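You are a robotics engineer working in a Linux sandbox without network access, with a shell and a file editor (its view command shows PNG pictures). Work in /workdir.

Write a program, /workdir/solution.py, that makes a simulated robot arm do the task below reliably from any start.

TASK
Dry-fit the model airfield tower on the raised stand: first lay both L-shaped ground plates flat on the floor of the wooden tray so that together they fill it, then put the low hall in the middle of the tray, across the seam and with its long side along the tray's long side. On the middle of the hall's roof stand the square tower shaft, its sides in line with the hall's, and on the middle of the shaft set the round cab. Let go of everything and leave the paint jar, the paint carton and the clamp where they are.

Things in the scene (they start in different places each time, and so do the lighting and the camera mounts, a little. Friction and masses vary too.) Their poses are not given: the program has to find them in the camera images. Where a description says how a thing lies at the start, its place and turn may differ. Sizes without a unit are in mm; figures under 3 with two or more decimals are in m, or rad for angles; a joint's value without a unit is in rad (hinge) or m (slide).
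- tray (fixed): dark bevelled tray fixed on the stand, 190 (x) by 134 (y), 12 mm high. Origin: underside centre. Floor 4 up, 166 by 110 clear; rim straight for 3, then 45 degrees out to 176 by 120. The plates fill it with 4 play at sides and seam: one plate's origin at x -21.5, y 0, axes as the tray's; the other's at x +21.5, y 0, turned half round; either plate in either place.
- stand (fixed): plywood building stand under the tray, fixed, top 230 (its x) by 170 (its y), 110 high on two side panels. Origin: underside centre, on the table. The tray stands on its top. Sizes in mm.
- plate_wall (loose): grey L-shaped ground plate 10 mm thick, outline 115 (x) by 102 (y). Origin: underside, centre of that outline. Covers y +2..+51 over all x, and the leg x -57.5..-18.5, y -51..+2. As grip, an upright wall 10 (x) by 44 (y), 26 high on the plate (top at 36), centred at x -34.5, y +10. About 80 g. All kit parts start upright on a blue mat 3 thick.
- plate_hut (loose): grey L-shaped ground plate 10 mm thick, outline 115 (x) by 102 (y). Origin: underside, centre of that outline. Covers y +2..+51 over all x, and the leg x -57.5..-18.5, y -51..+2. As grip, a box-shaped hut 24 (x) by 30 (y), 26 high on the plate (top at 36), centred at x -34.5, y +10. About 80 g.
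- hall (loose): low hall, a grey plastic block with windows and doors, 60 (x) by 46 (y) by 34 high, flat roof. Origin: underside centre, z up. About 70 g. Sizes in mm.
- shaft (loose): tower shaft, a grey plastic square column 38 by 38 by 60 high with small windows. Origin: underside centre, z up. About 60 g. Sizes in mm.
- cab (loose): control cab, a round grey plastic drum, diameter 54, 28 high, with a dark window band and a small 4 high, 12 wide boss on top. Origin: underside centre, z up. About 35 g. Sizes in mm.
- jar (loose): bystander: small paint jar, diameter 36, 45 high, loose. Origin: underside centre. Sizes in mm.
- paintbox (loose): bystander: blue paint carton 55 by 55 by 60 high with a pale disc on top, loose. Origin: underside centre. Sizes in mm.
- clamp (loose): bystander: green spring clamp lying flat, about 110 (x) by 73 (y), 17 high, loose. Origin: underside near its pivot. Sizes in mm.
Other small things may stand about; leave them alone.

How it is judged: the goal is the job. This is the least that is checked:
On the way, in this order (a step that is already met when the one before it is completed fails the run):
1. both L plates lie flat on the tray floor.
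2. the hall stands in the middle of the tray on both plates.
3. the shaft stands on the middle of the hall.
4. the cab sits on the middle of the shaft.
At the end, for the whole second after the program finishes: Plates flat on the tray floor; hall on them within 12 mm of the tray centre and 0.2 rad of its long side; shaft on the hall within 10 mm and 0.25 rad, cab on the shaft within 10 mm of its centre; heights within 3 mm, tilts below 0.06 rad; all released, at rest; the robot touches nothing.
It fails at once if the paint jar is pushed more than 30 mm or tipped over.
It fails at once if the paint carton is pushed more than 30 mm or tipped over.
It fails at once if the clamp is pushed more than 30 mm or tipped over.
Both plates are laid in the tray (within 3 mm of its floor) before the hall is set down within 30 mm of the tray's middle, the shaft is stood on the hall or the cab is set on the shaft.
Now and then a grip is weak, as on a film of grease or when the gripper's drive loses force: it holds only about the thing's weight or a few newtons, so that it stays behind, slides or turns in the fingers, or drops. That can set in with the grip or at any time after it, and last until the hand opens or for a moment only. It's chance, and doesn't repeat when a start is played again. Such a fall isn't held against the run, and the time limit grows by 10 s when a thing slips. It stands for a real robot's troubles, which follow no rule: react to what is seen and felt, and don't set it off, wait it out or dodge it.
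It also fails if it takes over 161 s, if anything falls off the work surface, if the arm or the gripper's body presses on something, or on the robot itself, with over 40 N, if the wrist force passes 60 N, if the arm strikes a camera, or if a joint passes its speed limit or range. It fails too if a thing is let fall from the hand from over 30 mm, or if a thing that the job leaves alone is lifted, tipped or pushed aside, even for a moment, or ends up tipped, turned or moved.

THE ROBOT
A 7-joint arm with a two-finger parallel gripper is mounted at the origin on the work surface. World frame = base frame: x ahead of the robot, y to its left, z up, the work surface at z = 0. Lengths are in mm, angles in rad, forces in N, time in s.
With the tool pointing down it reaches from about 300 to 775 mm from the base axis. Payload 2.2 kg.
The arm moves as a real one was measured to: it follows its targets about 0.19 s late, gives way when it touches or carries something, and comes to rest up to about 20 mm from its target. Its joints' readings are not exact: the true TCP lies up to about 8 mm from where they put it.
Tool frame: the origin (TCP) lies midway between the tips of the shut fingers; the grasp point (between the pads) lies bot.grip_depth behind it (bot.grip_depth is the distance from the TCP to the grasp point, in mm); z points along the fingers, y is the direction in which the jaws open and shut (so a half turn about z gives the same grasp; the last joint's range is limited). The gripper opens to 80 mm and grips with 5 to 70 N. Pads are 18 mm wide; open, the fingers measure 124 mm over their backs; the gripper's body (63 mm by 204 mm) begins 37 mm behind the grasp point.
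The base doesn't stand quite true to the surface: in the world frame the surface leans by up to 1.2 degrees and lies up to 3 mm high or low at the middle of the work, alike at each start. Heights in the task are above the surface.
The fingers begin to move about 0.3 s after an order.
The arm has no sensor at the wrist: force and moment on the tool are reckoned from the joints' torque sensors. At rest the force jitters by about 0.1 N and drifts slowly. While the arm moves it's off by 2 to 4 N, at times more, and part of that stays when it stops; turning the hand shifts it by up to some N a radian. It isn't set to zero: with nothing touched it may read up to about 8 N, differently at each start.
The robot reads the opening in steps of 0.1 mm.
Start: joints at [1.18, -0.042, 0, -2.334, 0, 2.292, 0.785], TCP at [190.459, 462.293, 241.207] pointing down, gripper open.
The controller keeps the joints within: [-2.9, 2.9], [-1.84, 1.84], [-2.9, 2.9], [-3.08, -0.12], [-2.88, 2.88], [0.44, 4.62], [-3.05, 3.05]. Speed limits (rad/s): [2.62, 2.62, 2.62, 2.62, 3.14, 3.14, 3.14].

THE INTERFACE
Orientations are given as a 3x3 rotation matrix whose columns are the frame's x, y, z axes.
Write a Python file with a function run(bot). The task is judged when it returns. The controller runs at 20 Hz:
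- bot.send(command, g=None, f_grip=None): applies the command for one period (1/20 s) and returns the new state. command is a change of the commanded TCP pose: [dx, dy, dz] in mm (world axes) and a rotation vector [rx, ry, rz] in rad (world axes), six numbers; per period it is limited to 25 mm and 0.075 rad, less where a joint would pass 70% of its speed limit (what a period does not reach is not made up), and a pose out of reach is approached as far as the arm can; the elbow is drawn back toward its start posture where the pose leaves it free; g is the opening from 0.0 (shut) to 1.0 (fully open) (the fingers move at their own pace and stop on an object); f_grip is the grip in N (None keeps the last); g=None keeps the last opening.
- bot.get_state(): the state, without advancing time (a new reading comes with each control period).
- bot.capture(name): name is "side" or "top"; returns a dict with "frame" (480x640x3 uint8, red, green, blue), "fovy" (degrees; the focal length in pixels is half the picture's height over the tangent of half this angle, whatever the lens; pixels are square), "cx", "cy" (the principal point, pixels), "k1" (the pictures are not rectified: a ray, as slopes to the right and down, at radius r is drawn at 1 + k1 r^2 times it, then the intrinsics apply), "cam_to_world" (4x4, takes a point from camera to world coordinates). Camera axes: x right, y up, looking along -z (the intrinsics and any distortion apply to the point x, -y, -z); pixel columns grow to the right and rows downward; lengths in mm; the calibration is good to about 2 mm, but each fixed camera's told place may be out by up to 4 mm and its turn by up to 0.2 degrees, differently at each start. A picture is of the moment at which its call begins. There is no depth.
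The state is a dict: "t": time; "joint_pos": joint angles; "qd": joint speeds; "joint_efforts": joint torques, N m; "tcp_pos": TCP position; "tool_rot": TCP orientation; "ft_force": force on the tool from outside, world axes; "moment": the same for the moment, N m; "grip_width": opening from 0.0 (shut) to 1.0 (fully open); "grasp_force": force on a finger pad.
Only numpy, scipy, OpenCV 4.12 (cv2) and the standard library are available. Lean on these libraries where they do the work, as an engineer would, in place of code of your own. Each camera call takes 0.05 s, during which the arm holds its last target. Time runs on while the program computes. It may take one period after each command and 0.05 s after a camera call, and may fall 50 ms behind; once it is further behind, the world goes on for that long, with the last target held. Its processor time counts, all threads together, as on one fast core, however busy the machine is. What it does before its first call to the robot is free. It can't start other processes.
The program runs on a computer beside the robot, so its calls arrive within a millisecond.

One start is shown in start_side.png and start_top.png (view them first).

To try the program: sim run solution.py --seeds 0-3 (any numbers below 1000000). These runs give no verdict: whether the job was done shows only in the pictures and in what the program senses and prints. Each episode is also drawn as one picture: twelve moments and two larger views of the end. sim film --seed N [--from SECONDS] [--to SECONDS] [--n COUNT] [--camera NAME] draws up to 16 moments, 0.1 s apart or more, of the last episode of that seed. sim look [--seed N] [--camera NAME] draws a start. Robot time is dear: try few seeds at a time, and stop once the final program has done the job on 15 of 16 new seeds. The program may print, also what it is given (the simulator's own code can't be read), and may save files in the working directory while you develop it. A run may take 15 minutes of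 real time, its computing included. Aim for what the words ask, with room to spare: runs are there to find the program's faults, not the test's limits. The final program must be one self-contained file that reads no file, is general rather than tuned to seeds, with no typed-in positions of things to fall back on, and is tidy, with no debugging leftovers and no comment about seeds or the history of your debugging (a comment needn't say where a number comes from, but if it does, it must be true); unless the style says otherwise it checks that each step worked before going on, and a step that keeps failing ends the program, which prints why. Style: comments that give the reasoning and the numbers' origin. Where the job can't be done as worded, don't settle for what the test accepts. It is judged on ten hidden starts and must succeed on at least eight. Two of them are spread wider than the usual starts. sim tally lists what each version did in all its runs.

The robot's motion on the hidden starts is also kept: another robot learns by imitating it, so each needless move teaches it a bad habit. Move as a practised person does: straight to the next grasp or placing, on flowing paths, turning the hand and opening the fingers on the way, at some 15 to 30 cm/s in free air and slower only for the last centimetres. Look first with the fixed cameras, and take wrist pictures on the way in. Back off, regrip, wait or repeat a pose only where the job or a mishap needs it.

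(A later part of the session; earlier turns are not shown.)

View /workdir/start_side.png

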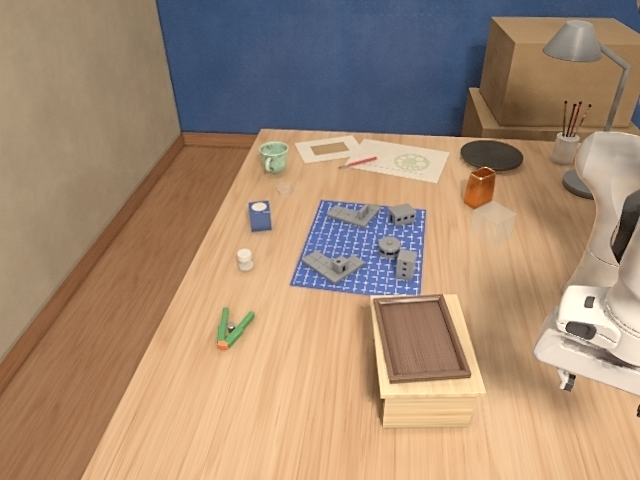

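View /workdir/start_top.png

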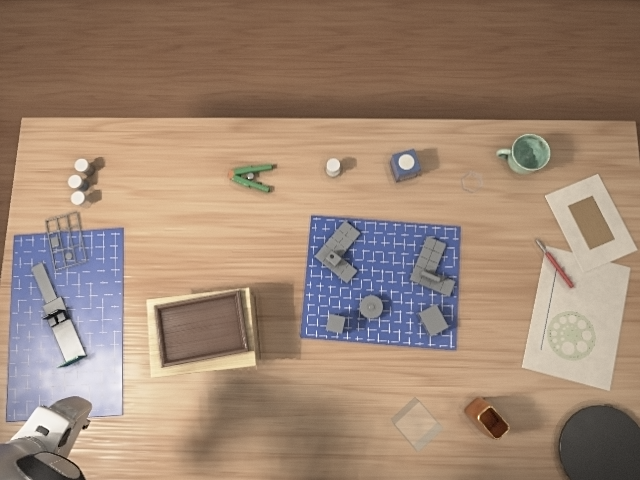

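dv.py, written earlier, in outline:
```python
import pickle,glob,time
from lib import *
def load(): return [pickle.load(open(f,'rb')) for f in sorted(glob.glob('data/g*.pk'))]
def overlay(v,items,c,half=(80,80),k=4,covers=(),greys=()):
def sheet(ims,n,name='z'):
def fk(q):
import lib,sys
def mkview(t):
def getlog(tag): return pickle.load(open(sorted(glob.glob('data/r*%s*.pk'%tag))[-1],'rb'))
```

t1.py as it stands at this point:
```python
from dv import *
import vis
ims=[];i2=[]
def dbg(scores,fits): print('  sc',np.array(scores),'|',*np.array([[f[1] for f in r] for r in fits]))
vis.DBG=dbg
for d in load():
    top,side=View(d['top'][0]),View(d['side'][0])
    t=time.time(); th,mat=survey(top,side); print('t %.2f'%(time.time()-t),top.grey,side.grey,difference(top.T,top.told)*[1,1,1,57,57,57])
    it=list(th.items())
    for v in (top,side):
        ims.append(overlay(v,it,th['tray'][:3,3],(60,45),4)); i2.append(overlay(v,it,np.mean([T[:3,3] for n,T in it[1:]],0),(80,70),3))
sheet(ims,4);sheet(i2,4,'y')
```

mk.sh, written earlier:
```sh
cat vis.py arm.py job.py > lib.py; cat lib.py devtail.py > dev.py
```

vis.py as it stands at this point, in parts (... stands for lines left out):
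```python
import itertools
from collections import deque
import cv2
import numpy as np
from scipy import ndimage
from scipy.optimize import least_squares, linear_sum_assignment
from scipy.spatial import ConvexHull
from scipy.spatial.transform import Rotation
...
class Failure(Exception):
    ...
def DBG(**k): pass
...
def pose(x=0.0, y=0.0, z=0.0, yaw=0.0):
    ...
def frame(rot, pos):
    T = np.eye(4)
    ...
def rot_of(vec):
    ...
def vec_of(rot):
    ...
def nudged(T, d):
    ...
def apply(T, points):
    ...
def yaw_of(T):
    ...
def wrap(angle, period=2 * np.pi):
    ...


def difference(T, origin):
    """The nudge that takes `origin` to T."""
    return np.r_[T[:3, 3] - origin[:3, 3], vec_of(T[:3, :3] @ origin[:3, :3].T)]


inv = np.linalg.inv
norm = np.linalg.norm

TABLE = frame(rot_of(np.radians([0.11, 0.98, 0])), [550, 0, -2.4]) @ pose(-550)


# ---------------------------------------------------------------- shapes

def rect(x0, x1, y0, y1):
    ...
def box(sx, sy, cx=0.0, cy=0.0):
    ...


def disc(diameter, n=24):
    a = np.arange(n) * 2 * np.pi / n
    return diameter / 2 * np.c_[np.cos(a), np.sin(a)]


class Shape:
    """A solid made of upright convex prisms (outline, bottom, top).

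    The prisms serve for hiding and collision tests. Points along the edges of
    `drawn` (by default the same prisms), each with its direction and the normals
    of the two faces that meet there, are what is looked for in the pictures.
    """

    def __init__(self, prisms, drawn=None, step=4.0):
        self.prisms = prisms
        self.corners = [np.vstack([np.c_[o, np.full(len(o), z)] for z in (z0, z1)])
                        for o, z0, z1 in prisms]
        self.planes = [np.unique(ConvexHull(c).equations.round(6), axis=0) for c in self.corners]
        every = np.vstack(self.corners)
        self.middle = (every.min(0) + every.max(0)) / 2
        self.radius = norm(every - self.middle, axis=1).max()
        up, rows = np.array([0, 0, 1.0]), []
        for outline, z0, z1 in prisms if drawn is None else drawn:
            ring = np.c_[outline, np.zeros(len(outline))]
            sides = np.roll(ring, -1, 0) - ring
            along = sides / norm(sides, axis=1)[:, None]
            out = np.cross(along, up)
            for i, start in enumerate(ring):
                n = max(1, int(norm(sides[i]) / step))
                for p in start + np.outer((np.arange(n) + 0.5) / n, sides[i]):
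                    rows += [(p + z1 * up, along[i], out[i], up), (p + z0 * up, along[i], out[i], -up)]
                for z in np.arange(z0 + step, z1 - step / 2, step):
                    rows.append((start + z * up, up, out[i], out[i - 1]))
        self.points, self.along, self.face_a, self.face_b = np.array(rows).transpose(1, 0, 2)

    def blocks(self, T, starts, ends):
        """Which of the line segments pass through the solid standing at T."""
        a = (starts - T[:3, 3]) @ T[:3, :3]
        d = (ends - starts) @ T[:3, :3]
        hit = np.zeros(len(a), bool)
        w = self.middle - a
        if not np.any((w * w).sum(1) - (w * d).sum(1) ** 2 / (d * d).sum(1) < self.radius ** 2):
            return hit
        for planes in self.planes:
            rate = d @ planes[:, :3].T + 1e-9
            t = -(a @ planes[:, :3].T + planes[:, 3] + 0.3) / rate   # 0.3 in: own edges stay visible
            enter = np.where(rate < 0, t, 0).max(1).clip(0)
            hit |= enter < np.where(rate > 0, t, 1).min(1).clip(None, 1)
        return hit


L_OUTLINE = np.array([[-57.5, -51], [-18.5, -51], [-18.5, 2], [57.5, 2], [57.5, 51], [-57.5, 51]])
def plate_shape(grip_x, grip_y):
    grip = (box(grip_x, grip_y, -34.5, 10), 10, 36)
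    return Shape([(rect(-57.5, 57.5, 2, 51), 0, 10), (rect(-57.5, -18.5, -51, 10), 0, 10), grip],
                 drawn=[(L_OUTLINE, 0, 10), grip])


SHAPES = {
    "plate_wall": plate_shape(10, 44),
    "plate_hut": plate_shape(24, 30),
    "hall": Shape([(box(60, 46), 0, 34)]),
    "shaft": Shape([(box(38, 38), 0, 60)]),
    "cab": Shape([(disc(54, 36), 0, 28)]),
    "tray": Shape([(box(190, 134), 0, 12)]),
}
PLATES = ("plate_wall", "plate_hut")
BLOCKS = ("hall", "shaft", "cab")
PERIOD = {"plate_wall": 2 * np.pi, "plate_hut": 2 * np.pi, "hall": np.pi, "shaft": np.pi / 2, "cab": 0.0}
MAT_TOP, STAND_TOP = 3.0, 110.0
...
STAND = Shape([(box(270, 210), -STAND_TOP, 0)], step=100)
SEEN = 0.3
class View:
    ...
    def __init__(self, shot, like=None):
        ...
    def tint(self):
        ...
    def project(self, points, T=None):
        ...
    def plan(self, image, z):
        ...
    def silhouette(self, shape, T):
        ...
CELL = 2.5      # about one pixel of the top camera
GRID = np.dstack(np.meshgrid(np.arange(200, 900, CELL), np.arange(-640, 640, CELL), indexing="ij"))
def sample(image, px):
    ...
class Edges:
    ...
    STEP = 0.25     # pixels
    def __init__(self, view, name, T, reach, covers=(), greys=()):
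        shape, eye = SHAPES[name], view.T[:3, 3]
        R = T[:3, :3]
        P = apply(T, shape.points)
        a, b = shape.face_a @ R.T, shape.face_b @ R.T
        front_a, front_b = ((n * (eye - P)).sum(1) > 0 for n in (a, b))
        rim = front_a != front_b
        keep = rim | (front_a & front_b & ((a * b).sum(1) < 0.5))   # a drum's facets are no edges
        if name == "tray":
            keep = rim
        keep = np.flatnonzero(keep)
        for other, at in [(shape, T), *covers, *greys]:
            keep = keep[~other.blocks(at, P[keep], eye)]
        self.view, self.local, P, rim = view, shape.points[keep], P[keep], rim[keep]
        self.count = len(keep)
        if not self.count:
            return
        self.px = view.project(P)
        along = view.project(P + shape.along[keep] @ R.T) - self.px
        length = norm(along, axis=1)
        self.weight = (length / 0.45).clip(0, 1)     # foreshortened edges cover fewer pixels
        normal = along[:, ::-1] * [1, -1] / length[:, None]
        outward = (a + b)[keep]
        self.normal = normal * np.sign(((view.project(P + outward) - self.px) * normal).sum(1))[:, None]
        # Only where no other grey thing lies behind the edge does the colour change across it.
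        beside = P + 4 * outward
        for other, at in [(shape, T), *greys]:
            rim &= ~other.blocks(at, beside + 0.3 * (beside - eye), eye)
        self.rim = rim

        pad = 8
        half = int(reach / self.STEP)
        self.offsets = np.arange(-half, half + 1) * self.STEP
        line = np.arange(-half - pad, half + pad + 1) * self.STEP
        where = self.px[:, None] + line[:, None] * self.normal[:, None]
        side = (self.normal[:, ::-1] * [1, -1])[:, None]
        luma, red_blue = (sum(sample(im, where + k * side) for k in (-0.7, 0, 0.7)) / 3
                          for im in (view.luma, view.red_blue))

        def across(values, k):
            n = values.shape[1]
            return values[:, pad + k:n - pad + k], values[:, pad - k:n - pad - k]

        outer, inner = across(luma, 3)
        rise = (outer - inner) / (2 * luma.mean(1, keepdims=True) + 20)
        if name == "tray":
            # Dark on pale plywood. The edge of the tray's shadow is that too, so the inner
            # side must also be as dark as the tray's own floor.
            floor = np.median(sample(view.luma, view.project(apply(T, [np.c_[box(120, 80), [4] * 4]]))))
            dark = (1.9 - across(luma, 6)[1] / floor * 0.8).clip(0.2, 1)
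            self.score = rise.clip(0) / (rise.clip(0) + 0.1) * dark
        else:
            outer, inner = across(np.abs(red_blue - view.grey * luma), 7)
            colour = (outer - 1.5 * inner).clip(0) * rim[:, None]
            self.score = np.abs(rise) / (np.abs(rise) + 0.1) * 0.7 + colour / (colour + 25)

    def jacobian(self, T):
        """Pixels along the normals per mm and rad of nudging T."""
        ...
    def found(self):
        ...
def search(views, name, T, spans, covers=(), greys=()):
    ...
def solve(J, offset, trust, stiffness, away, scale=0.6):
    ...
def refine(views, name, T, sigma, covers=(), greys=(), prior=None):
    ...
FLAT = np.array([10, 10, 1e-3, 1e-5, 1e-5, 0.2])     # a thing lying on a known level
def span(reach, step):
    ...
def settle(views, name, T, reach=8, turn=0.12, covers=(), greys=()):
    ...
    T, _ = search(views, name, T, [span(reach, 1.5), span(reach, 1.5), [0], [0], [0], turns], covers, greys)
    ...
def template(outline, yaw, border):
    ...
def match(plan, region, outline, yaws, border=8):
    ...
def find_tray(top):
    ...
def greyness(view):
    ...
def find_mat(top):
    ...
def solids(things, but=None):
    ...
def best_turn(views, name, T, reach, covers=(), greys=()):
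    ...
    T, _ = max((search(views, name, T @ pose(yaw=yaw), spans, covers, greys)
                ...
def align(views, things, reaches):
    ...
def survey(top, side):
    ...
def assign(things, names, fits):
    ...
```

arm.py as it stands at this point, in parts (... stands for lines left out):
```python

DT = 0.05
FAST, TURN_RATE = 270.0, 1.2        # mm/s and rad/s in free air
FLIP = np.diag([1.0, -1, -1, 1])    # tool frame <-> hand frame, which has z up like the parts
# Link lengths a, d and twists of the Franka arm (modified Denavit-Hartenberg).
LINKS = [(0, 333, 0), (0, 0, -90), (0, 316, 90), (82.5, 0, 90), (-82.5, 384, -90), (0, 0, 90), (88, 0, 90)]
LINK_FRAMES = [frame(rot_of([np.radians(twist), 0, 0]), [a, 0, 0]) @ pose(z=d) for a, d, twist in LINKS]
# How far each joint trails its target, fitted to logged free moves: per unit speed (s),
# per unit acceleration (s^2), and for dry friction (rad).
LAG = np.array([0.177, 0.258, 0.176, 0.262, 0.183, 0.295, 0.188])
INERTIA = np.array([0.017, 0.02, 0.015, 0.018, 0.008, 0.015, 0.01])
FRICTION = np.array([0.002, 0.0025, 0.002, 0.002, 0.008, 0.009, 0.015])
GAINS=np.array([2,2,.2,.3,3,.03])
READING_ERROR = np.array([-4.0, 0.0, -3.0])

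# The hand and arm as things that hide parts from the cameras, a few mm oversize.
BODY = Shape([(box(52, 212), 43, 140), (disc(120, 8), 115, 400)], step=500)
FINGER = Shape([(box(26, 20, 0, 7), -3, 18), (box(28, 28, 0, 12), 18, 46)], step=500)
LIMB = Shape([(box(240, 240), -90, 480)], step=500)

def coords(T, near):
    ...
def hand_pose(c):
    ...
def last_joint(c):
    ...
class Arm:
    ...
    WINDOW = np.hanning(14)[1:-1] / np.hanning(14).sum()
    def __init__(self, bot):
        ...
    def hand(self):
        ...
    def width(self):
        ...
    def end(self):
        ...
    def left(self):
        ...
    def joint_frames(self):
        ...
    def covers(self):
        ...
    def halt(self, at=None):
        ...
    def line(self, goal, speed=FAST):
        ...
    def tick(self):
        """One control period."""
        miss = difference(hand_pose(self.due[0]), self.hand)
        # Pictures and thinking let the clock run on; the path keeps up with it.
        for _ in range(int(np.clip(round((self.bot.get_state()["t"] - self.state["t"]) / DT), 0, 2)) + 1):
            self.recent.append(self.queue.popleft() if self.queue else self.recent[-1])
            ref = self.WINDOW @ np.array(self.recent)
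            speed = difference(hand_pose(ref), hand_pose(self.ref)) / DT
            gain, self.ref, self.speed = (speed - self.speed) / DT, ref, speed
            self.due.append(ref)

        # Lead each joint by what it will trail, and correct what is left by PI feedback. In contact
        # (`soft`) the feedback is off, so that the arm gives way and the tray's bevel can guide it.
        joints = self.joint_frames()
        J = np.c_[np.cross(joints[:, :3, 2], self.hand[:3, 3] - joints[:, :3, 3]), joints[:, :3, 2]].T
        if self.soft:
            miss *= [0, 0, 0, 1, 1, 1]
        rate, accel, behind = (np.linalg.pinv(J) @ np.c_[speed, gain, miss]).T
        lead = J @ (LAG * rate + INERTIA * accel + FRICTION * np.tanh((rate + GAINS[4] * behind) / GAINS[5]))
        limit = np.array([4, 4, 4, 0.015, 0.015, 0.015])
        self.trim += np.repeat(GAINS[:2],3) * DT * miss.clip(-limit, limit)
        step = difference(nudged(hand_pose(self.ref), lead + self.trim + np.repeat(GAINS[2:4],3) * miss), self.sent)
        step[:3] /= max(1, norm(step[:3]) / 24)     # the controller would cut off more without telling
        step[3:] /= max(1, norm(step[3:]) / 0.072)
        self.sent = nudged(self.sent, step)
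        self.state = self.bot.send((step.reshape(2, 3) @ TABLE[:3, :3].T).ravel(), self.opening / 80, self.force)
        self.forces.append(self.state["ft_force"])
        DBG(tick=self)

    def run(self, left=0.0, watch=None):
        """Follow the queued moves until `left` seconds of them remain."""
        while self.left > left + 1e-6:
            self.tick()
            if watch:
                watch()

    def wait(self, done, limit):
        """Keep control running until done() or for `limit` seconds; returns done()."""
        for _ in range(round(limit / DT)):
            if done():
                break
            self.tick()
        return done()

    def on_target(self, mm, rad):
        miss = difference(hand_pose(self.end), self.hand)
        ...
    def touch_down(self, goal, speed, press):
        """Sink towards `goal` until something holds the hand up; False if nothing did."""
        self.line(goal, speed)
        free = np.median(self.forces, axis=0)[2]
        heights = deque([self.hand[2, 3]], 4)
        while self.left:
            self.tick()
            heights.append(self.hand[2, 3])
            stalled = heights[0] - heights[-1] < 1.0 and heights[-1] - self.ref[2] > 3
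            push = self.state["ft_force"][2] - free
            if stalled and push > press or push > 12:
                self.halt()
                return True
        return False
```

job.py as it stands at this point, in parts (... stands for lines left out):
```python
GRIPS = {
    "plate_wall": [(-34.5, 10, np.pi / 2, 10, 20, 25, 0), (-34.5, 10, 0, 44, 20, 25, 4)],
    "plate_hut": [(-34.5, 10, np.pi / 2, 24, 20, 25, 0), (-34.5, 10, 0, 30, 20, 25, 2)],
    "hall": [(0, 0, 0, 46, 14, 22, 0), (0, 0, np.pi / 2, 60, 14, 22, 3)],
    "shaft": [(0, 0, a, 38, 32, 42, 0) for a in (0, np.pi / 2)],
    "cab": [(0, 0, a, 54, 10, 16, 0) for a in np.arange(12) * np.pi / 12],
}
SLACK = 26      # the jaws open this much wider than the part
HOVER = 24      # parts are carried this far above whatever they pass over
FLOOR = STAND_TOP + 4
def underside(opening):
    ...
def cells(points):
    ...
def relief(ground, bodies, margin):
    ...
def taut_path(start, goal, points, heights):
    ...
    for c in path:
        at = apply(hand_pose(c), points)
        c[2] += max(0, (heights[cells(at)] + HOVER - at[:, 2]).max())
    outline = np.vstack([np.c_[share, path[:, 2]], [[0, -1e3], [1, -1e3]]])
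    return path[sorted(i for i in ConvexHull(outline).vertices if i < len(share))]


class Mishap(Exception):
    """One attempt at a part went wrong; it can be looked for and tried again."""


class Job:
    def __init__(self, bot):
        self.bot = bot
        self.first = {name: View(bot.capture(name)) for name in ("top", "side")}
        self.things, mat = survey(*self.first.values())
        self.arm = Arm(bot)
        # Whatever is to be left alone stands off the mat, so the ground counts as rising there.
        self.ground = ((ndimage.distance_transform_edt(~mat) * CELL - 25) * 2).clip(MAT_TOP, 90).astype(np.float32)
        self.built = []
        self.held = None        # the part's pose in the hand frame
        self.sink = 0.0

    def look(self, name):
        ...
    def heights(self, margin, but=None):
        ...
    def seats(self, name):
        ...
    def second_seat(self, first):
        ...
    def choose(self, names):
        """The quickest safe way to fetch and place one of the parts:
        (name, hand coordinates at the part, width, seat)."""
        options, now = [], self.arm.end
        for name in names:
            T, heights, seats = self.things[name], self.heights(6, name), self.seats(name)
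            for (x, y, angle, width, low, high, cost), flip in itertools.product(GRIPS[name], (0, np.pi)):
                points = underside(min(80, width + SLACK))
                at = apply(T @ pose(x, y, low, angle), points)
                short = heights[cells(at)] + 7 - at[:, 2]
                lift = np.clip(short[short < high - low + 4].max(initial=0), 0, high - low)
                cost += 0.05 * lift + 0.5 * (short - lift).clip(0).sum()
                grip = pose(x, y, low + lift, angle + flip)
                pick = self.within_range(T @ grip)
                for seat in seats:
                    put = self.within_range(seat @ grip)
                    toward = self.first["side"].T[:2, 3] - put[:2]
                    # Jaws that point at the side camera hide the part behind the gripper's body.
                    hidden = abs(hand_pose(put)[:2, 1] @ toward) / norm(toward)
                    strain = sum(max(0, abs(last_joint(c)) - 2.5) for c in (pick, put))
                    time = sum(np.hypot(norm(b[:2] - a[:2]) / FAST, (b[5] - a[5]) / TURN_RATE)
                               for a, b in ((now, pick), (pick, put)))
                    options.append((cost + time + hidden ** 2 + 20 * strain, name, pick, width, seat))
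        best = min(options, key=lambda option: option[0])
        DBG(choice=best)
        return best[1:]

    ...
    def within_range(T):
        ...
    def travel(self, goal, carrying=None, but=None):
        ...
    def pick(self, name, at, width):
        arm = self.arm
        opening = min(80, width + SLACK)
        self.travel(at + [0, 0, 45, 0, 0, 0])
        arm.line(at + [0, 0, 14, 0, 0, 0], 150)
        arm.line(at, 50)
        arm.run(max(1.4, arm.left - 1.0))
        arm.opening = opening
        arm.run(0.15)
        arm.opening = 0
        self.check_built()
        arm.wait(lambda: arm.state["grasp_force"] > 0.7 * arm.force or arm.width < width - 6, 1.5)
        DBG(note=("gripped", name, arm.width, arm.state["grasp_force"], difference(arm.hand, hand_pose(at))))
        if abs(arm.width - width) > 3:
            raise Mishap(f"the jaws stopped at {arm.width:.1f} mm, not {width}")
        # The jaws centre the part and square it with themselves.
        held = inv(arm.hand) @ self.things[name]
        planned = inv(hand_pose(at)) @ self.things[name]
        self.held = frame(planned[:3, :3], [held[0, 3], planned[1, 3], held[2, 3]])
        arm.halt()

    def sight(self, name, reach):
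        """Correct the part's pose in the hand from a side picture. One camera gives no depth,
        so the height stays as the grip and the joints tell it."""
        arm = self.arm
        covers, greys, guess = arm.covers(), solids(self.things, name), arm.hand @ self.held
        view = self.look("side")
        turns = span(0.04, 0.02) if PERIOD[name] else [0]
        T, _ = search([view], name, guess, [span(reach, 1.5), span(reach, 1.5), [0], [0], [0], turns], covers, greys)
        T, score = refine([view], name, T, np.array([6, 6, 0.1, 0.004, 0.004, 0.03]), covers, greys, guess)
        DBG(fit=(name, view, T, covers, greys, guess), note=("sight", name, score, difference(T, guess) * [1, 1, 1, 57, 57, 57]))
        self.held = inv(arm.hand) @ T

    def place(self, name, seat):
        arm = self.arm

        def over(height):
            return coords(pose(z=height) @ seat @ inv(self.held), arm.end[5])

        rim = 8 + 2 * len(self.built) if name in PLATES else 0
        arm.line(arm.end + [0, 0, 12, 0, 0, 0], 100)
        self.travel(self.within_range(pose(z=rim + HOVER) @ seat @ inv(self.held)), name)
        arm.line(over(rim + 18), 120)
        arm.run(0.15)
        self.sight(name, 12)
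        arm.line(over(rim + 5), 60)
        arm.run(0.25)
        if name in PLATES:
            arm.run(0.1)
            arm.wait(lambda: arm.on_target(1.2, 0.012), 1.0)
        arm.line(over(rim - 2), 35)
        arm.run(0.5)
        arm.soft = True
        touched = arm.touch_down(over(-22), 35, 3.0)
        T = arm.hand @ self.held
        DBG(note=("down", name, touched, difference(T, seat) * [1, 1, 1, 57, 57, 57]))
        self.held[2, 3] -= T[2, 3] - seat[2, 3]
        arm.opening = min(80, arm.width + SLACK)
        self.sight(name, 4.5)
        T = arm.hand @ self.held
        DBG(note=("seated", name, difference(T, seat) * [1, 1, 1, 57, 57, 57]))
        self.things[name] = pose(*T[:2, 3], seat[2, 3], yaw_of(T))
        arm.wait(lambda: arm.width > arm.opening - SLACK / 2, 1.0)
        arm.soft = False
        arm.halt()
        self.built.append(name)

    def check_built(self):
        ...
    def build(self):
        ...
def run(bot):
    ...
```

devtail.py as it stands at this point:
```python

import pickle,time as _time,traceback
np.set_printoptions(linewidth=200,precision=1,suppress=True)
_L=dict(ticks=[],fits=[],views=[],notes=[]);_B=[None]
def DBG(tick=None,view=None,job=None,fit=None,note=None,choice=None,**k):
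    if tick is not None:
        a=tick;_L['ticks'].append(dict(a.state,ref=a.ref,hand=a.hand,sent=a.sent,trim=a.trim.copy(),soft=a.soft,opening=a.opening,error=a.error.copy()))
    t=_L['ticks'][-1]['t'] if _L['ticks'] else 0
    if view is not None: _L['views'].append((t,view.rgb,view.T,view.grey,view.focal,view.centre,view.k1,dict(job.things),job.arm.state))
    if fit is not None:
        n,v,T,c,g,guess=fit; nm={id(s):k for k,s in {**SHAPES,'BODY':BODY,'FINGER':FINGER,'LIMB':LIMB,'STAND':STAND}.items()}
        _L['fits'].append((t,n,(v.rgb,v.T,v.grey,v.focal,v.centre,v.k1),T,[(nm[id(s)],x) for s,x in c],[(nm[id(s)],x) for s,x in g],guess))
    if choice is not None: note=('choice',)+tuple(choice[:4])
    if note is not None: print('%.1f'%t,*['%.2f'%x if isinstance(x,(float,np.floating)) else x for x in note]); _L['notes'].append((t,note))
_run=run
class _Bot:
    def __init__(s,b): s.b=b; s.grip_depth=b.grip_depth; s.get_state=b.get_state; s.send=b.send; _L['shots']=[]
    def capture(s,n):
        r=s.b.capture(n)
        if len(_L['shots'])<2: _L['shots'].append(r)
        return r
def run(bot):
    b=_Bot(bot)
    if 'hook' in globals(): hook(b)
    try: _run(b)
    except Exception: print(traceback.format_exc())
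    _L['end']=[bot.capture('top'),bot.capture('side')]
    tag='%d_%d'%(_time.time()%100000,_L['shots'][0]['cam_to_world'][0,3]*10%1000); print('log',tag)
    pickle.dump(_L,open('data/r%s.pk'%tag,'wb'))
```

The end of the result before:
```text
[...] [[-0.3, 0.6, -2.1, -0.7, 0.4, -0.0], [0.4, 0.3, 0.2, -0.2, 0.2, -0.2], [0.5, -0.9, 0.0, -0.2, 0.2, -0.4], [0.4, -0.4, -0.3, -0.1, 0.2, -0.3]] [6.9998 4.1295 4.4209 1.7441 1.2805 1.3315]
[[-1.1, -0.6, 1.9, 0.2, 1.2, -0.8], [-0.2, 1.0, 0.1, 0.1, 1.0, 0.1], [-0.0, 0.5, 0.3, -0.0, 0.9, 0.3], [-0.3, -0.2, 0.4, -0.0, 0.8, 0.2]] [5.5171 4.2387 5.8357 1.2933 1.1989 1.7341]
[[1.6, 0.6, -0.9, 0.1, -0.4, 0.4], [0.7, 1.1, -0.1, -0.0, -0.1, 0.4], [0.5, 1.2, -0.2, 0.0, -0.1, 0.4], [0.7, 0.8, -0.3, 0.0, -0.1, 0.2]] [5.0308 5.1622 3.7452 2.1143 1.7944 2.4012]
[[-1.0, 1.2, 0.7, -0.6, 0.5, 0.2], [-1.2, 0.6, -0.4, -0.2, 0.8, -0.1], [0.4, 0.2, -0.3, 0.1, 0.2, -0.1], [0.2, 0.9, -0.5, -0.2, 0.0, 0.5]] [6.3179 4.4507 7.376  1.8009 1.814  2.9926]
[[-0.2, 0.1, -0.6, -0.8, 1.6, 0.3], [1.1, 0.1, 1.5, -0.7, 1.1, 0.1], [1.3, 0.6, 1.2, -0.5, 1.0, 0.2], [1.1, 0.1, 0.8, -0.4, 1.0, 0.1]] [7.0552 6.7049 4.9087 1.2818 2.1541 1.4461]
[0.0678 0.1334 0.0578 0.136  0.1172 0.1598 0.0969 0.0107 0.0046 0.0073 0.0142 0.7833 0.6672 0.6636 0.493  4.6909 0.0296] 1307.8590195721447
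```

```bash
cd /workdir; cat > t3.py <<'E'
from dv import *
acc={}
def add(k,v,T,P,n):
    e=v.T[:3,3]-T[:3,3];c=(T[:3,:3]@n)@e/norm(e)
    if c>.4:
        im=sample(v.luma,v.project(apply(T,P)));w=(c/norm(e)*1e3)**4;acc.setdefault(k,[]).append((w,im/np.percentile(im,70)))
for d in load():
    top,side=View(d['top'][0]),View(d['side'][0]);th,mat=survey(top,side)
    u,z=np.meshgrid(np.arange(-40,40,.2),np.arange(70,-10,-.2))
    for n,hx,hy in(('hall',30,23),('shaft',19,19)):
        for k in range(4):
            T=th[n]@pose(yaw=k*np.pi/2);add(n+(str(k%2) if n=='hall' else ''),side,T,np.dstack([0*u+(hy if k%2 else hx),u,z]),[1,0,0])
    T=th['cab'];e=side.T[:3,3]-T[:3,3];T=pose(*T[:3,3],np.arctan2(e[1],e[0]));add('cab',side,T,np.dstack([27*np.cos(u/27),27*np.sin(u/27),z]),[1,0,0])
ims=[]
for k,l in acc.items():
    im=sum(w*i for w,i in l)/sum(w for w,i in l);im=cv2.cvtColor((im*180).clip(0,255).astype(np.uint8),cv2.COLOR_GRAY2BGR)
    for g in range(0,400,50): cv2.line(im,(g,0),(g,400),(0,200,0));cv2.line(im,(0,g),(400,g),(0,200,0))
    cv2.putText(im,k,(3,15),0,.6,(0,0,255),2);ims.append(im)
sheet(ims,4)
E
python3 t3.py
```

View /workdir/pics/z.png

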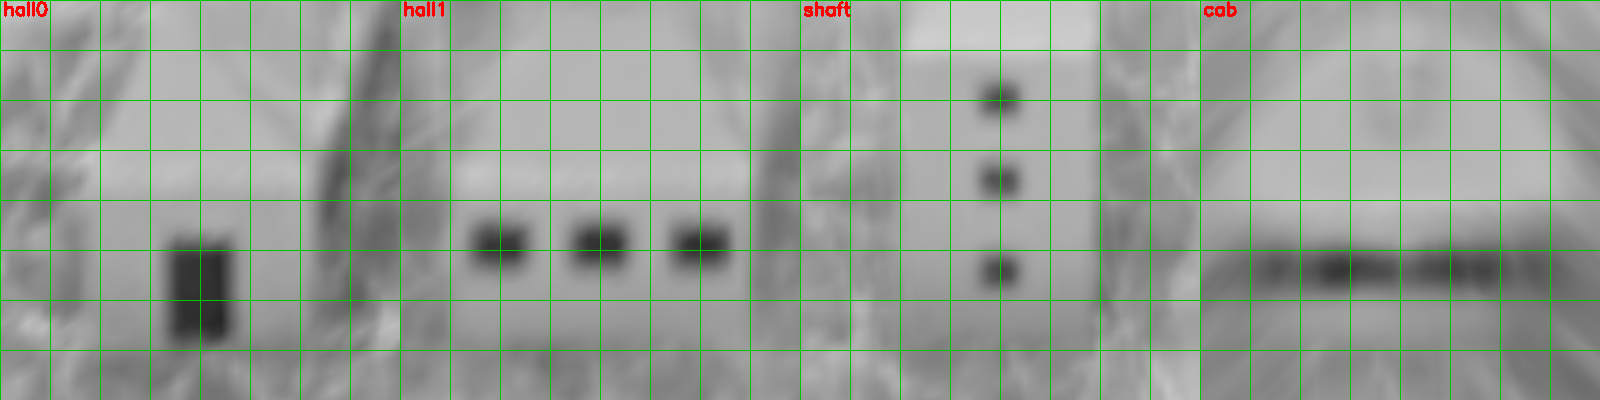

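```bash
cd /workdir; python3 - <<'E'
s=open('vis.py').read()
a=s.index('class Shape:');b=s.index('    def blocks(')
s=s[:a]+'''class Shape:
    """A solid made of upright convex prisms (outline, bottom, top).

    The prisms serve for hiding and collision tests. What is looked for in the pictures are points
    along the edges of `drawn` (by default the same prisms) and along the borders of dark `marks`,
    each with its direction, its two faces' normals and the way outwards across it.
    """

    def __init__(self, prisms, drawn=None, marks=(), step=4.0):
        self.corners = [np.vstack([np.c_[o, np.full(len(o), z)] for z in (z0, z1)])
                        for o, z0, z1 in prisms]
        self.planes = [np.unique(ConvexHull(c).equations.round(6), axis=0) for c in self.corners]
        self.hull = np.vstack(self.corners)
        self.middle = (self.hull.min(0) + self.hull.max(0)) / 2
        self.radius = norm(self.hull - self.middle, axis=1).max()
        rows = []
        for outline, z0, z1 in prisms if drawn is None else drawn:
            ring = np.c_[outline, np.zeros(len(outline))]
            sides = np.roll(ring, -1, 0) - ring
            along = sides / norm(sides, axis=1)[:, None]
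            out = np.cross(along, UP)
            for i, start in enumerate(ring):
                for p in start + np.outer(spread(norm(sides[i]), step), along[i]):
                    rows += [(p + z * UP, along[i], out[i], lid, out[i] + lid) for z, lid in ((z1, UP), (z0, -UP))]
                rows += [(start + z * UP, UP, out[i], out[i - 1], out[i] + out[i - 1]) for z in z0 + spread(z1 - z0, step)]
        self.is_mark = np.arange(len(rows) + len(marks)) >= len(rows)
        self.points, self.along, self.face_a, self.face_b, self.outward = np.array([*rows, *marks]).transpose(1, 0, 2)

'''+s[b:]
s=s.replace('''def disc(''','''def spread(length, step):
    """Evenly spaced places along a length, about `step` apart."""
    n = max(1, int(length / step))
    return (np.arange(n) + 0.5) * length / n


def window(bearing, wall, across, width, z0, z1, jambs=True):
    """Edge points round a dark rectangle on the upright face that lies `wall` out along `bearing`."""
    out, along = pose(yaw=bearing)[:3, :2].T
    corner = wall * out + (across - width / 2) * along
    rows = [(corner + u * along + z * UP, along, out, out, way)
            for u in spread(width, 2.5) for z, way in ((z0, -UP), (z1, UP))]
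    return rows + [(corner + u * along + z * UP, UP, out, out, way)
                   for z in z0 + spread(z1 - z0, 2.5) for u, way in ((0, -along), (width, along)) if jambs]


def disc(''',1)
s=s.replace("inv = np.linalg.inv\n","UP = np.array([0, 0, 1.0])\ninv = np.linalg.inv\n")
s=s.replace('''    "hall": Shape([(box(60, 46), 0, 34)]),
    "shaft": Shape([(box(38, 38), 0, 60)]),
    "cab": Shape([(disc(54, 36), 0, 28)]),
''','''    # Doors and windows were measured in side pictures. They are what shows a block against the grey plates.
    "hall": Shape([(box(60, 46), 0, 34)], marks=sum(
        [window(a, 30, 0, 12, 1, 22) for a in (0, np.pi)]
        + [window(a, 23, u, 11, 16.5, 25.5) for a in (np.pi / 2, -np.pi / 2) for u in (-20, 0, 20)], [])),
    "shaft": Shape([(box(38, 38), 0, 60)], marks=sum(
        [window(k * np.pi / 2, 19, 0, 7.5, z - 3.7, z + 3.7) for k in range(4) for z in (16, 34, 50)], [])),
    "cab": Shape([(disc(54, 36), 0, 28)], marks=sum(
        [window(k * np.pi / 18, 27, 0, 4, 11.5, 20.5, jambs=False) for k in range(36)], [])),
''')
a=s.index("        front_a, front_b =");b=s.index("        if name == \"tray\":\n            keep = rim")
s=s[:a]+'''        facing_a, facing_b = ((n * (eye - P)).sum(1) / norm(eye - T[:3, 3]) for n in (a, b))
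        rim = (facing_a > 0) != (facing_b > 0)
        crease = (facing_a > 0) & (facing_b > 0) & ((a * b).sum(1) < 0.5)   # a drum's facets make none
        keep = rim | crease | shape.is_mark & (facing_a > 0.4)
'''+s[b:]
s=s.replace("outward = (a + b)[keep]","outward = shape.outward[keep] @ R.T")
s=s.replace("""+ colour / (colour + 25)
""","""+ colour / (colour + 25)
            mark = shape.is_mark[keep]
            self.score[mark] = 1.3 * rise[mark].clip(0) / (rise[mark].clip(0) + 0.15)
""")
open('vis.py','w').write(s)

s=open('arm.py').read()
a=s.index("# How far each joint trails");b=s.index("READING_ERROR =")
s=s[:a]+'''# After a dead time of two periods each joint trails its target by so much per unit speed (s), per
# unit acceleration (s^2) and for dry friction (rad). Tuned on a model fitted to logged moves.
LAG = np.array([0.07, 0.135, 0.06, 0.135, 0.115, 0.16, 0.095])
INERTIA = 0.01
FRICTION = np.array([0.004, 0.004, 0.004, 0.004, 0.0075, 0.0075, 0.014])
'''+s[b:]
s=s.replace("np.tanh((rate + GAINS[4] * behind) / GAINS[5])","np.tanh((rate + 4 * behind) / 0.03)").replace("np.repeat(GAINS[:2],3) * DT","1.3 * DT").replace("np.repeat(GAINS[2:4],3) * miss","0.5 * miss")
a=s.index("    def run(self");b=s.index("    def wait(")
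s=s[:a]+'''    def run(self, left=0.0, watch=None):
        """Follow the queued moves until `left` seconds of them remain, through free air."""
        while self.left > left + 1e-6:
            self.tick()
            # The force reading wanders by a few N as the arm moves, and tracking errs by under 10 mm.
            if (norm(self.forces[-1] - np.median(self.forces, axis=0)) > 15
                    or norm(self.hand[:3, 3] - self.due[0][:3]) > 22):
                raise Mishap("the hand was held up on its way")
            if watch:
                watch()

'''+s[b:]
s=s.replace("heights[-1] - self.ref[2] > 3","heights[-1] - self.due[0][2] > 1.5").replace("heights[0] - heights[-1] < 1.0","heights[0] - heights[-1] < 0.8")
open('arm.py','w').write(s)
s=open('vis.py').read()
s=s.replace('''def DBG''','''class Mishap(Exception):
    """One attempt at a part went wrong; it can be looked for and tried again."""


def DBG''')
open('vis.py','w').write(s)
s=open('job.py').read()
a=s.index("class Mishap");b=s.index("class Job")
s=s[:a]+s[b:]
s=s.replace("""        self.ground = ((ndimage.distance_transform_edt(~mat) * CELL - 25) * 2).clip(MAT_TOP, 90).astype(np.float32)
""","""        self.off_mat = (ndimage.distance_transform_edt(~mat) * CELL).astype(np.float32)
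        self.ground = ((self.off_mat - 25) * 2).clip(MAT_TOP, 60)
""")
s=s.replace("(short - lift).clip(0).sum()\n","(short - lift).clip(0).sum() + max(0, self.off_mat[cells(at)].max() - 40) / 15\n")
s=s.replace("""        arm.run(0.15)
        arm.opening = 0
""","""        arm.run(0.3)
        arm.opening = 0
        arm.run(0.05)
""")
s=s.replace("over(-22), 35,","over(-22), 25,")
s=s.replace("""        self.held = frame(planned""","""        self.pick_hand = arm.hand
        self.held = frame(planned""")
s=s.replace("""        self.held = inv(arm.hand) @ T
""","""        DBG(cal=(name, self.pick_hand, arm.hand, guess, T))
        self.held = inv(arm.hand) @ T
""")
open('job.py','w').write(s)
s=open('devtail.py').read()
s=s.replace("    if choice is","    if 'cal' in k: _L.setdefault('cal',[]).append(k['cal'])\n    if choice is")
open('devtail.py','w').write(s)
E
sh mk.sh; python3 t1.py | grep sc; cat > rf.py <<'E'
from dv import *
ims=[]
for tag in sys.argv[1:]:
  for f in getlog(tag)['fits']:
    t,n,v,T,c,g,guess=f
    if n in PLATES: continue
    V=mkview(v);c=[(ALL[a],b) for a,b in c]; g=[(ALL[a],b) for a,b in g]
    T,s=settle([V],n,guess,12,.03,c,g);print(t,n,s,difference(T,guess)[:2]);ims.append(fitpic((t,n,v,T,*f[4:])))
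sheet(ims,4)
E
python3 rf.py 15512
```

View /workdir/pics/z.png

```text
26.9833 hall 0.4727765651686505 [1.5  0.02]
27.8333 hall 0.4404193667720411 [0.04 1.51]
30.8333 hall 0.40433839610207184 [0.07 3.53]
30.8333 hall 0.36531291631365675 [-0.12  3.84]
33.6333 shaft 0.46561261045122054 [ 1.75 -1.08]
34.4833 shaft 0.4565278098254616 [ 0.56 -2.37]
37.9833 shaft 0.33070409021545843 [-0.41  4.1 ]
37.9833 shaft 0.49043462729343695 [-0.26  3.41]
41.1333 cab 0.48003289594277393 [ 1.52 -0.46]
42.0333 cab 0.4921755684627275 [ 1.66 -9.07]
43.4333 cab 0.0 [-12. -12.]
43.4333 cab 0.5578173622472103 [ 1.8  -8.59]
```

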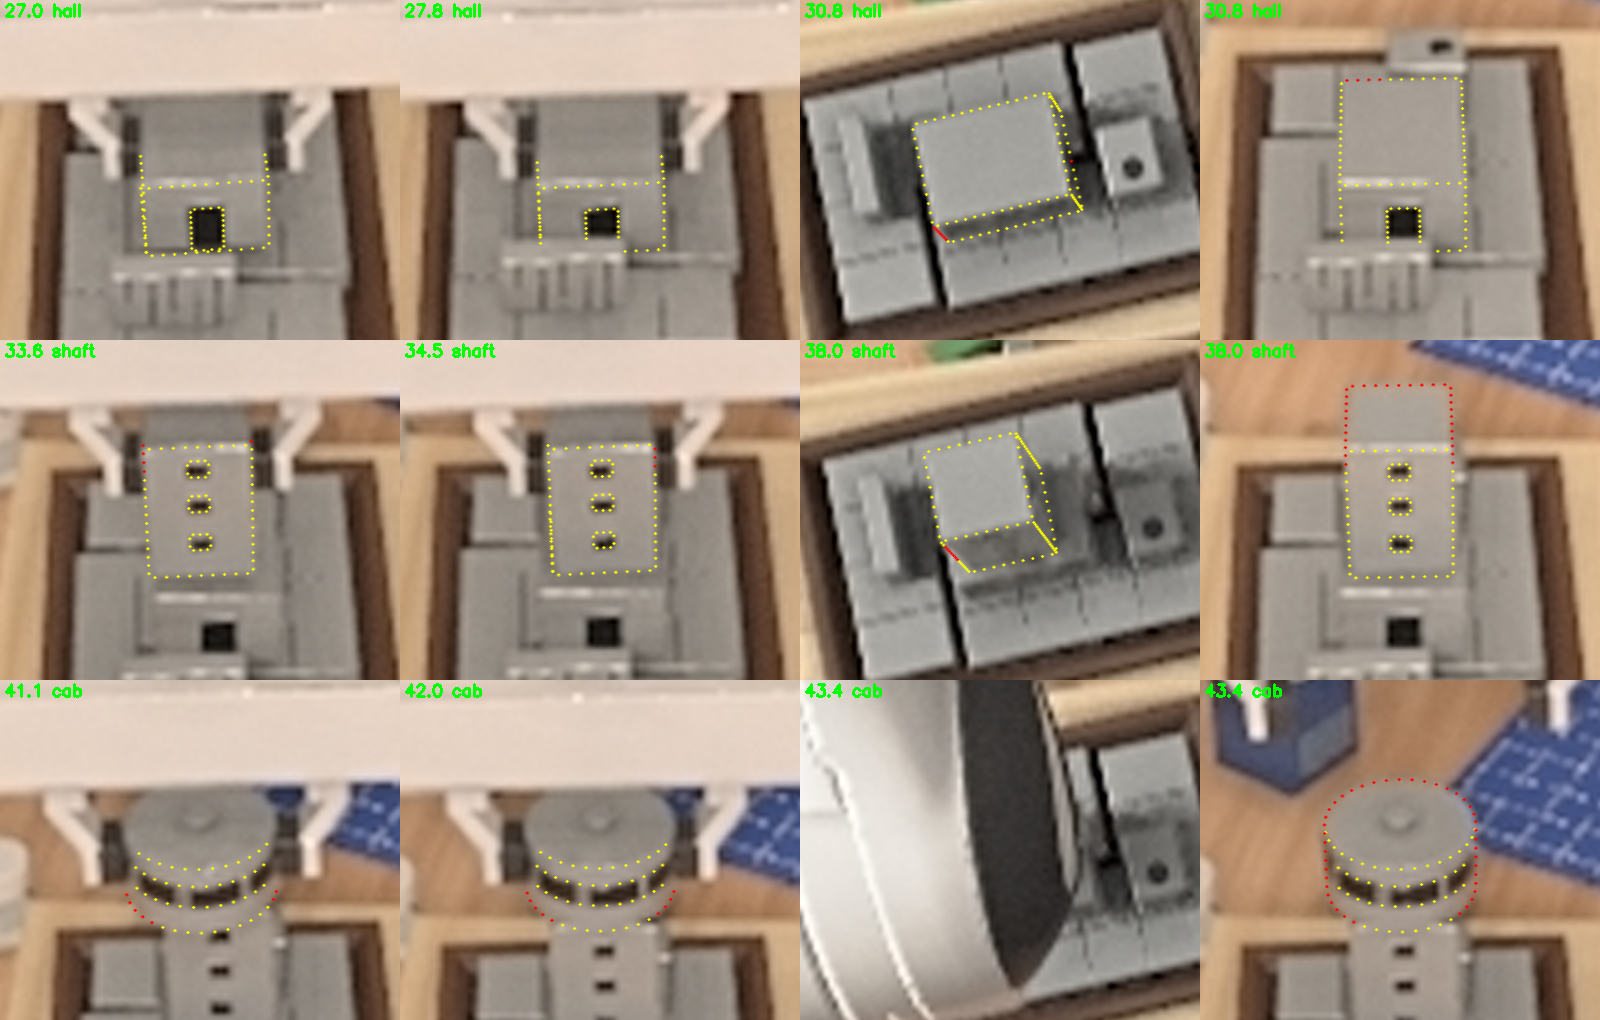

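```bash
cd /workdir; sim run dev.py --seeds 1-4
```

```text
seed 1: ran (46.68 s, 0.97 s of it while the program computed)
  peaks (forces smoothed over 0.04 s; joint_speed as a share of its limit): {'wrist_N': 5.83, 'joint_speed': 0.4}
  printed:
    0.0 choice 4.89 plate_wall [496.8 318.3  23.    0.    0.    1.1] 10
    3.9 gripped plate_wall 9.70 34.80 [0.1 1.  0.9 0.  0.  0. ]
    7.2 sight plate_wall 0.51 [ 3.5  1.6 -0.   0.   0.  -0.4]
    9.8 down plate_wall True [-0.1  0.6  0.8  0.1  0.  -0.1]
    9.8 sight plate_wall 0.54 [ 0.6 -2.5  0.  -0.  -0.   0.4]
    9.8 seated plate_wall [ 0.6 -1.9  0.   0.1  0.   0.3]
    10.4 choice 6.33 plate_hut [534.3 163.8  23.   -0.   -0.    2.4] 24
    13.6 check plate_wall 0.60 [-0.7  2.7  0.  -0.  -0.  -0.2] [-22.7   0.7]
    14.0 gripped plate_hut 23.69 34.91 [-1.  -1.6  2.1 -0.   0.  -0. ]
    16.9 sight plate_hut 0.40 [-2.   1.6 -0.   0.   0.   0.4]
    18.6 down plate_hut True [ 3.7 -0.3  1.9 -0.1 -0.2  0.1]
    18.6 sight plate_hut 0.42 [ 0.5  1.7 -0.   0.   0.  -0.2]
    18.6 seated plate_hut [ 4.2  1.4 -0.  -0.1 -0.2 -0.1]
    19.2 choice 3.44 hall [432.9  86.9  17.    0.   -0.    1.1] 46
    21.9 check plate_hut 0.55 [ 0.5 -0.5 -0.  -0.  -0.  -0.2] [23.2 -4.7]
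    22.3 gripped hall 45.60 34.87 [-1.4 -0.8  4.2 -0.   0.  -0. ]
    24.8 sight hall 0.45 [-0.3  6.6 -0.  -0.   0.  -0.1]
    26.1 down hall True [ 1.6 -0.7 -1.7 -0.   0.1 -0.1]
    26.1 sight hall 0.46 [ 0.4 -0.4  0.  -0.  -0.   0. ]
    26.1 seated hall [ 2.  -1.   0.  -0.   0.1 -0.1]
    26.7 choice 5.64 shaft [341.  310.5  35.    0.    0.   -0.1] 38
    30.5 check hall 0.36 [ 0.   0.5 -0.   0.  -0.  -0.1] [-0.3 -2.1]
    30.9 gripped shaft 37.57 34.89 [ 0.1 -0.7  2.1 -0.   0.   0. ]
    34.1 sight shaft 0.45 [-0.6  3.3 -0.  -0.   0.   0.1]
    35.2 down shaft True [ 1.1  1.6  2.7  0.4  0.2 -0. ]
    35.2 sight shaft 0.42 [ 0.8 -3.   0.   0.   0.   0.1]
    35.2 seated shaft [ 1.9 -1.3  0.   0.4  0.2  0.1]
    35.7 choice 4.15 cab [442.4 237.5  13.   -0.    0.    1.6] 54
    39.2 check shaft 0.40 [ 0.8  4.1 -0.  -0.  -0.  -2. ] [ 2.8 -4.5]
    39.6 gripped cab 53.11 34.92 [-0.6 -1.4  2.6 -0.   0.   0. ]
    42.4 sight cab 0.53 [-0.6  6.8 -0.   0.   0.   0. ]
    43.7 down cab True [1.3 1.4 2.  0.3 0.1 0. ]
    43.7 sight cab 0.52 [ 0.6 -2.8  0.   0.   0.   0. ]
    43.7 seated cab [ 1.9 -1.4  0.   0.4  0.1  0.1]
    45.2 check cab 0.48 [ 0.4  3.2 -0.   0.   0.   2.6] [ 4.7 -6.6]
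    log 16193_955
seed 2: ran (47.73 s, 1.23 s of it while the program computed)
  peaks (forces smoothed over 0.04 s; joint_speed as a share of its limit): {'wrist_N': 5.31, 'joint_speed': 0.37}
  printed:
    0.0 choice 6.13 plate_wall [ 616.3 -238.1   23.    -0.    -0.    -0.2] 10
    5.8 gripped plate_wall 9.70 34.94 [ 1.  -1.7 -1.   0.   0.   0. ]
    8.4 sight plate_wall 0.66 [ 0.2 -1.6  0.  -0.  -0.   0.4]
    11.0 down plate_wall True [ 1.7 -0.6  0.  -0.2 -0.2  0.1]
    11.0 sight plate_wall 0.64 [ 0.8 -0.2 -0.  -0.  -0.   0.1]
    11.0 seated plate_wall [ 2.6 -0.8 -0.  -0.2 -0.2  0.3]
    11.6 choice 5.56 plate_hut [ 502.7 -347.5   23.    -0.    -0.     0.5] 24
    15.2 check plate_wall 0.64 [-0.8  2.   0.   0.  -0.  -1. ] [25.2 -1.8]
    15.6 gripped plate_hut 23.79 34.58 [ 0.4  0.8  1.7  0.   0.  -0. ]
    18.5 sight plate_hut 0.51 [ 0.9 -2.8  0.  -0.   0.  -0.3]
    20.4 down plate_hut True [ 0.9  0.6 -2.1 -0.1 -0.1  0.1]
    20.4 sight plate_hut 0.58 [ 1.5  1.4 -0.  -0.  -0.  -0.3]
    20.4 seated plate_hut [ 2.3  2.  -0.  -0.1 -0.1 -0.2]
    20.9 choice 4.91 hall [ 502.  -115.4   21.2   -0.    -0.    -0.9] 46
    23.4 check plate_hut 0.60 [-1.2  0.7  0.  -0.  -0.  -0.1] [-17.8  -0.7]
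    23.8 gripped hall 45.50 34.99 [-0.2  1.   1.4  0.   0.  -0. ]
    26.5 sight hall 0.50 [ 3.3 -5.5  0.   0.  -0.  -0.2]
    27.8 down hall True [ 3.4 -0.8  1.3 -0.2 -0.1  0.3]
    27.8 sight hall 0.51 [ 0.3  1.4 -0.   0.   0.   0.7]
    27.8 seated hall [ 3.7  0.5 -0.  -0.2 -0.1  1. ]
    28.3 choice 5.32 shaft [ 417.4 -386.8   35.    -0.     0.     1.8] 38
    32.0 check hall 0.41 [ 0.6 -0.6 -0.  -0.  -0.  -0.5] [ 1.3 -4.1]
    32.4 gripped shaft 37.57 34.95 [-0.3  0.3  1.2  0.   0.  -0. ]
    35.5 sight shaft 0.55 [ 3.3 -3.4  0.  -0.   0.   0. ]
    36.8 down shaft True [ 1.7  0.1  0.8 -0.3  0.1  0. ]
    36.8 sight shaft 0.51 [ 0.6 -0.6  0.   0.   0.   0.2]
    36.8 seated shaft [ 2.3 -0.5  0.  -0.3  0.1  0.2]
    37.4 choice 3.59 cab [ 436.  -201.    13.    -0.    -0.     2.2] 54
    40.4 check shaft 0.44 [ 0.2  1.1  0.  -0.  -0.   1.5] [ 2.8 -6.3]
    40.8 gripped cab 53.11 34.99 [-0.3  0.8  1.5  0.   0.  -0. ]
    43.3 sight cab 0.19 [-8.6 -7.5  0.   0.   0.   0. ]
    44.7 down cab True [ 1.6  0.1 -4.6 -0.1  0.1  0.1]
    44.7 sight cab 0.26 [ 4.9 -2.3  0.   0.   0.   0. ]
    44.7 seated cab [ 6.6 -2.2  0.  -0.1  0.1  0.1]
    46.2 check cab 0.15 [ 1.6 -1.1  0.  -0.  -0.  -0.1] [  2.3 -15. ]
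    log 16207_53
seed 3: ran (45.5 s, 1.0 s of it while the program computed)
  peaks (forces smoothed over 0.04 s; joint_speed as a share of its limit): {'wrist_N': 6.16, 'joint_speed': 0.42}
  printed:
    0.0 choice 4.45 plate_wall [572.   95.5  23.   -0.   -0.    1. ] 10
    4.5 gripped plate_wall 9.81 34.83 [ 0.7 -0.2  1.1  0.   0.   0. ]
    6.5 sight plate_wall 0.59 [ 4.4 -2.5  0.   0.   0.   0.3]
    9.2 down plate_wall True [-1.4  0.3  1.3 -0.1 -0.   0.1]
    9.2 sight plate_wall 0.55 [ 2.6 -5.   0.   0.  -0.  -0.2]
    9.2 seated plate_wall [ 1.2 -4.6  0.  -0.1 -0.  -0.1]
    9.7 choice 8.63 plate_hut [665.1 230.2  23.   -0.   -0.    1.3] 30
    12.7 check plate_wall 0.66 [-2.1  6.2  0.  -0.  -0.  -0.3] [24.8  0.7]
    13.1 gripped plate_hut 29.63 34.73 [-0.7 -2.   2.7 -0.   0.   0. ]
    16.5 sight plate_hut 0.46 [ 0.6 -5.3  0.   0.1  0.   0.2]
    19.2 down plate_hut True [-1.   1.2  1.7 -0.  -0.2 -0. ]
    19.2 sight plate_hut 0.41 [-0.7 -2.   0.   0.   0.  -0.1]
    19.2 seated plate_hut [-1.7 -0.8  0.   0.  -0.2 -0.1]
    19.8 choice 5.48 hall [513.5 243.2  17.    0.    0.    1.2] 46
    23.5 check plate_hut 0.53 [ 0.7  5.   0.  -0.  -0.   0.5] [-17.    2.9]
    23.9 gripped hall 45.70 34.64 [ 0.6 -1.8  0.7 -0.  -0.  -0. ]
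    26.7 sight hall 0.53 [ 1.4  0.6 -0.  -0.   0.   0.1]
    27.8 down hall True [ 2.6 -0.1  1.5  0.1  0.1 -0.1]
    27.8 sight hall 0.40 [-0.2 -1.4  0.   0.  -0.   0.2]
    27.8 seated hall [ 2.4 -1.6  0.   0.1  0.1  0.1]
    28.4 choice 4.32 shaft [425.8 141.8  35.   -0.   -0.   -0. ] 38
    31.4 check hall 0.39 [ 0.4  4.5  0.  -0.  -0.   1.6] [ 3.5 -2. ]
    31.8 gripped shaft 37.57 34.99 [-1.4 -1.   3.3 -0.   0.   0. ]
    34.2 sight shaft 0.52 [ 0.1 -0.2  0.   0.  -0.  -0.1]
    35.2 down shaft True [ 1.5 -0.7  2.7  0.3  0.4 -0.2]
    35.2 sight shaft 0.49 [ 1.  -5.5  0.   0.  -0.  -0.3]
    35.2 seated shaft [ 2.5 -6.2  0.   0.3  0.4 -0.5]
    35.8 choice 3.28 cab [420.6  47.4  13.    0.    0.    0.6] 54
    38.6 check shaft 0.41 [0.7 6.4 0.  0.  0.  0.3] [ 4.5 -5. ]
    39.0 gripped cab 53.11 34.97 [-1.6 -0.5  3.7 -0.   0.  -0. ]
    41.4 sight cab 0.52 [ 0.5  2.  -0.   0.   0.   0. ]
    42.5 down cab True [ 1.9 -1.4  2.3 -0.   0.3 -0.2]
    42.5 sight cab 0.51 [ 0.7 -3.7  0.   0.   0.   0. ]
    42.5 seated cab [ 2.6 -5.1  0.   0.   0.3 -0.2]
    44.0 check cab 0.51 [ 0.6  2.3 -0.   0.   0.   0.8] [ 2.6 -8.9]
    log 16186_186
seed 4: ran (44.38 s, 1.18 s of it while the program computed)
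  peaks (forces smoothed over 0.04 s; joint_speed as a share of its limit): {'wrist_N': 7.12, 'joint_speed': 0.35}
  printed:
    0.0 choice 5.61 plate_wall [ 570.6 -113.    23.     0.    -0.    -0.2] 10
    5.3 gripped plate_wall 9.70 34.88 [ 0.7 -0.5 -0.4  0.   0.  -0. ]
    7.4 sight plate_wall 0.52 [ 0.7 -2.8  0.   0.  -0.   0.3]
    10.0 down plate_wall True [ 2.2  0.   1.4 -0.1  0.1  0.1]
    10.0 sight plate_wall 0.48 [-0.1 -1.5 -0.   0.  -0.  -0.1]
    10.0 seated plate_wall [ 2.1 -1.5 -0.  -0.1  0.  -0. ]
    10.5 choice 5.33 plate_hut [ 523.4 -357.5   23.     0.     0.     0.2] 24
    14.1 check plate_wall 0.61 [ 0.6  1.1  0.   0.  -0.  -0.3] [23.8 -3.1]
    14.5 gripped plate_hut 23.69 34.63 [-0.7  1.6  2.2  0.   0.  -0. ]
    17.2 sight plate_hut 0.40 [ 2.9 -3.8  0.   0.   0.  -0.3]
    18.9 down plate_hut True [ 1.5 -1.2  1.4 -0.2 -0.1  0.1]
    18.9 sight plate_hut 0.43 [ 1.3 -2.1  0.  -0.1  0.   0.5]
    18.9 seated plate_hut [ 2.8 -3.3  0.  -0.2 -0.1  0.6]
    19.5 choice 4.19 hall [445.6 -88.6  21.2  -0.   -0.   -0.3] 46
    21.8 check plate_hut 0.56 [-2.9  2.1  0.  -0.  -0.  -0.3] [-22.5  -1.3]
    22.2 gripped hall 45.50 35.00 [-1.5  1.2  4.2  0.   0.  -0. ]
    24.5 sight hall 0.39 [-1.  -1.4  0.   0.  -0.   0.3]
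    25.6 down hall True [ 2.5 -1.8  2.3 -0.3  0.  -0.2]
    25.6 sight hall 0.38 [0.1 0.2 0.  0.  0.  0.3]
    25.6 seated hall [ 2.6 -1.6  0.  -0.3  0.   0.1]
    26.1 choice 5.37 shaft [ 363.2 -293.5   35.    -0.    -0.     0.6] 38
    29.4 check hall 0.37 [ 0.5 -0.1 -0.  -0.  -0.  -0.5] [-0.9 -3.4]
    29.8 gripped shaft 37.67 34.79 [-0.2  1.1  2.6  0.  -0.  -0. ]
    32.6 sight shaft 0.48 [-0.4  1.4 -0.  -0.   0.   0.3]
    33.7 down shaft True [ 2.3 -0.8  1.5 -0.3  0.2  0. ]
    33.7 sight shaft 0.47 [ 0.4 -1.6  0.   0.   0.  -0.1]
    33.7 seated shaft [ 2.7 -2.4  0.  -0.3  0.2 -0.1]
    34.3 choice 3.19 cab [ 448.  -189.6   13.    -0.    -0.     1.6] 54
    37.3 check shaft 0.41 [ 0.3  1.5  0.   0.   0.  -0.3] [-1.1 -6.5]
    37.7 gripped cab 53.11 34.94 [-1.6  1.4  3.1  0.   0.   0. ]
    40.1 sight cab 0.46 [-1.9  0.7 -0.  -0.  -0.  -0. ]
    41.4 down cab True [ 1.5 -0.8  1.4 -0.4  0.  -0.1]
    41.4 sight cab 0.44 [ 0.8 -1.8  0.   0.   0.  -0. ]
    41.4 seated cab [ 2.3 -2.6  0.  -0.4  0.  -0.1]
    42.9 check cab 0.45 [ 0.9  0.4 -0.   0.  -0.  -0.8] [ -2.5 -10.1]
    log 16184_963
seed 1 drawn, picture: /workdir/pics/film_19_1.png
seed 2 drawn, picture: /workdir/pics/film_19_2.png
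seed 3 drawn, picture: /workdir/pics/film_19_3.png
seed 4 drawn, picture: /workdir/pics/film_19_4.png
4 run
```

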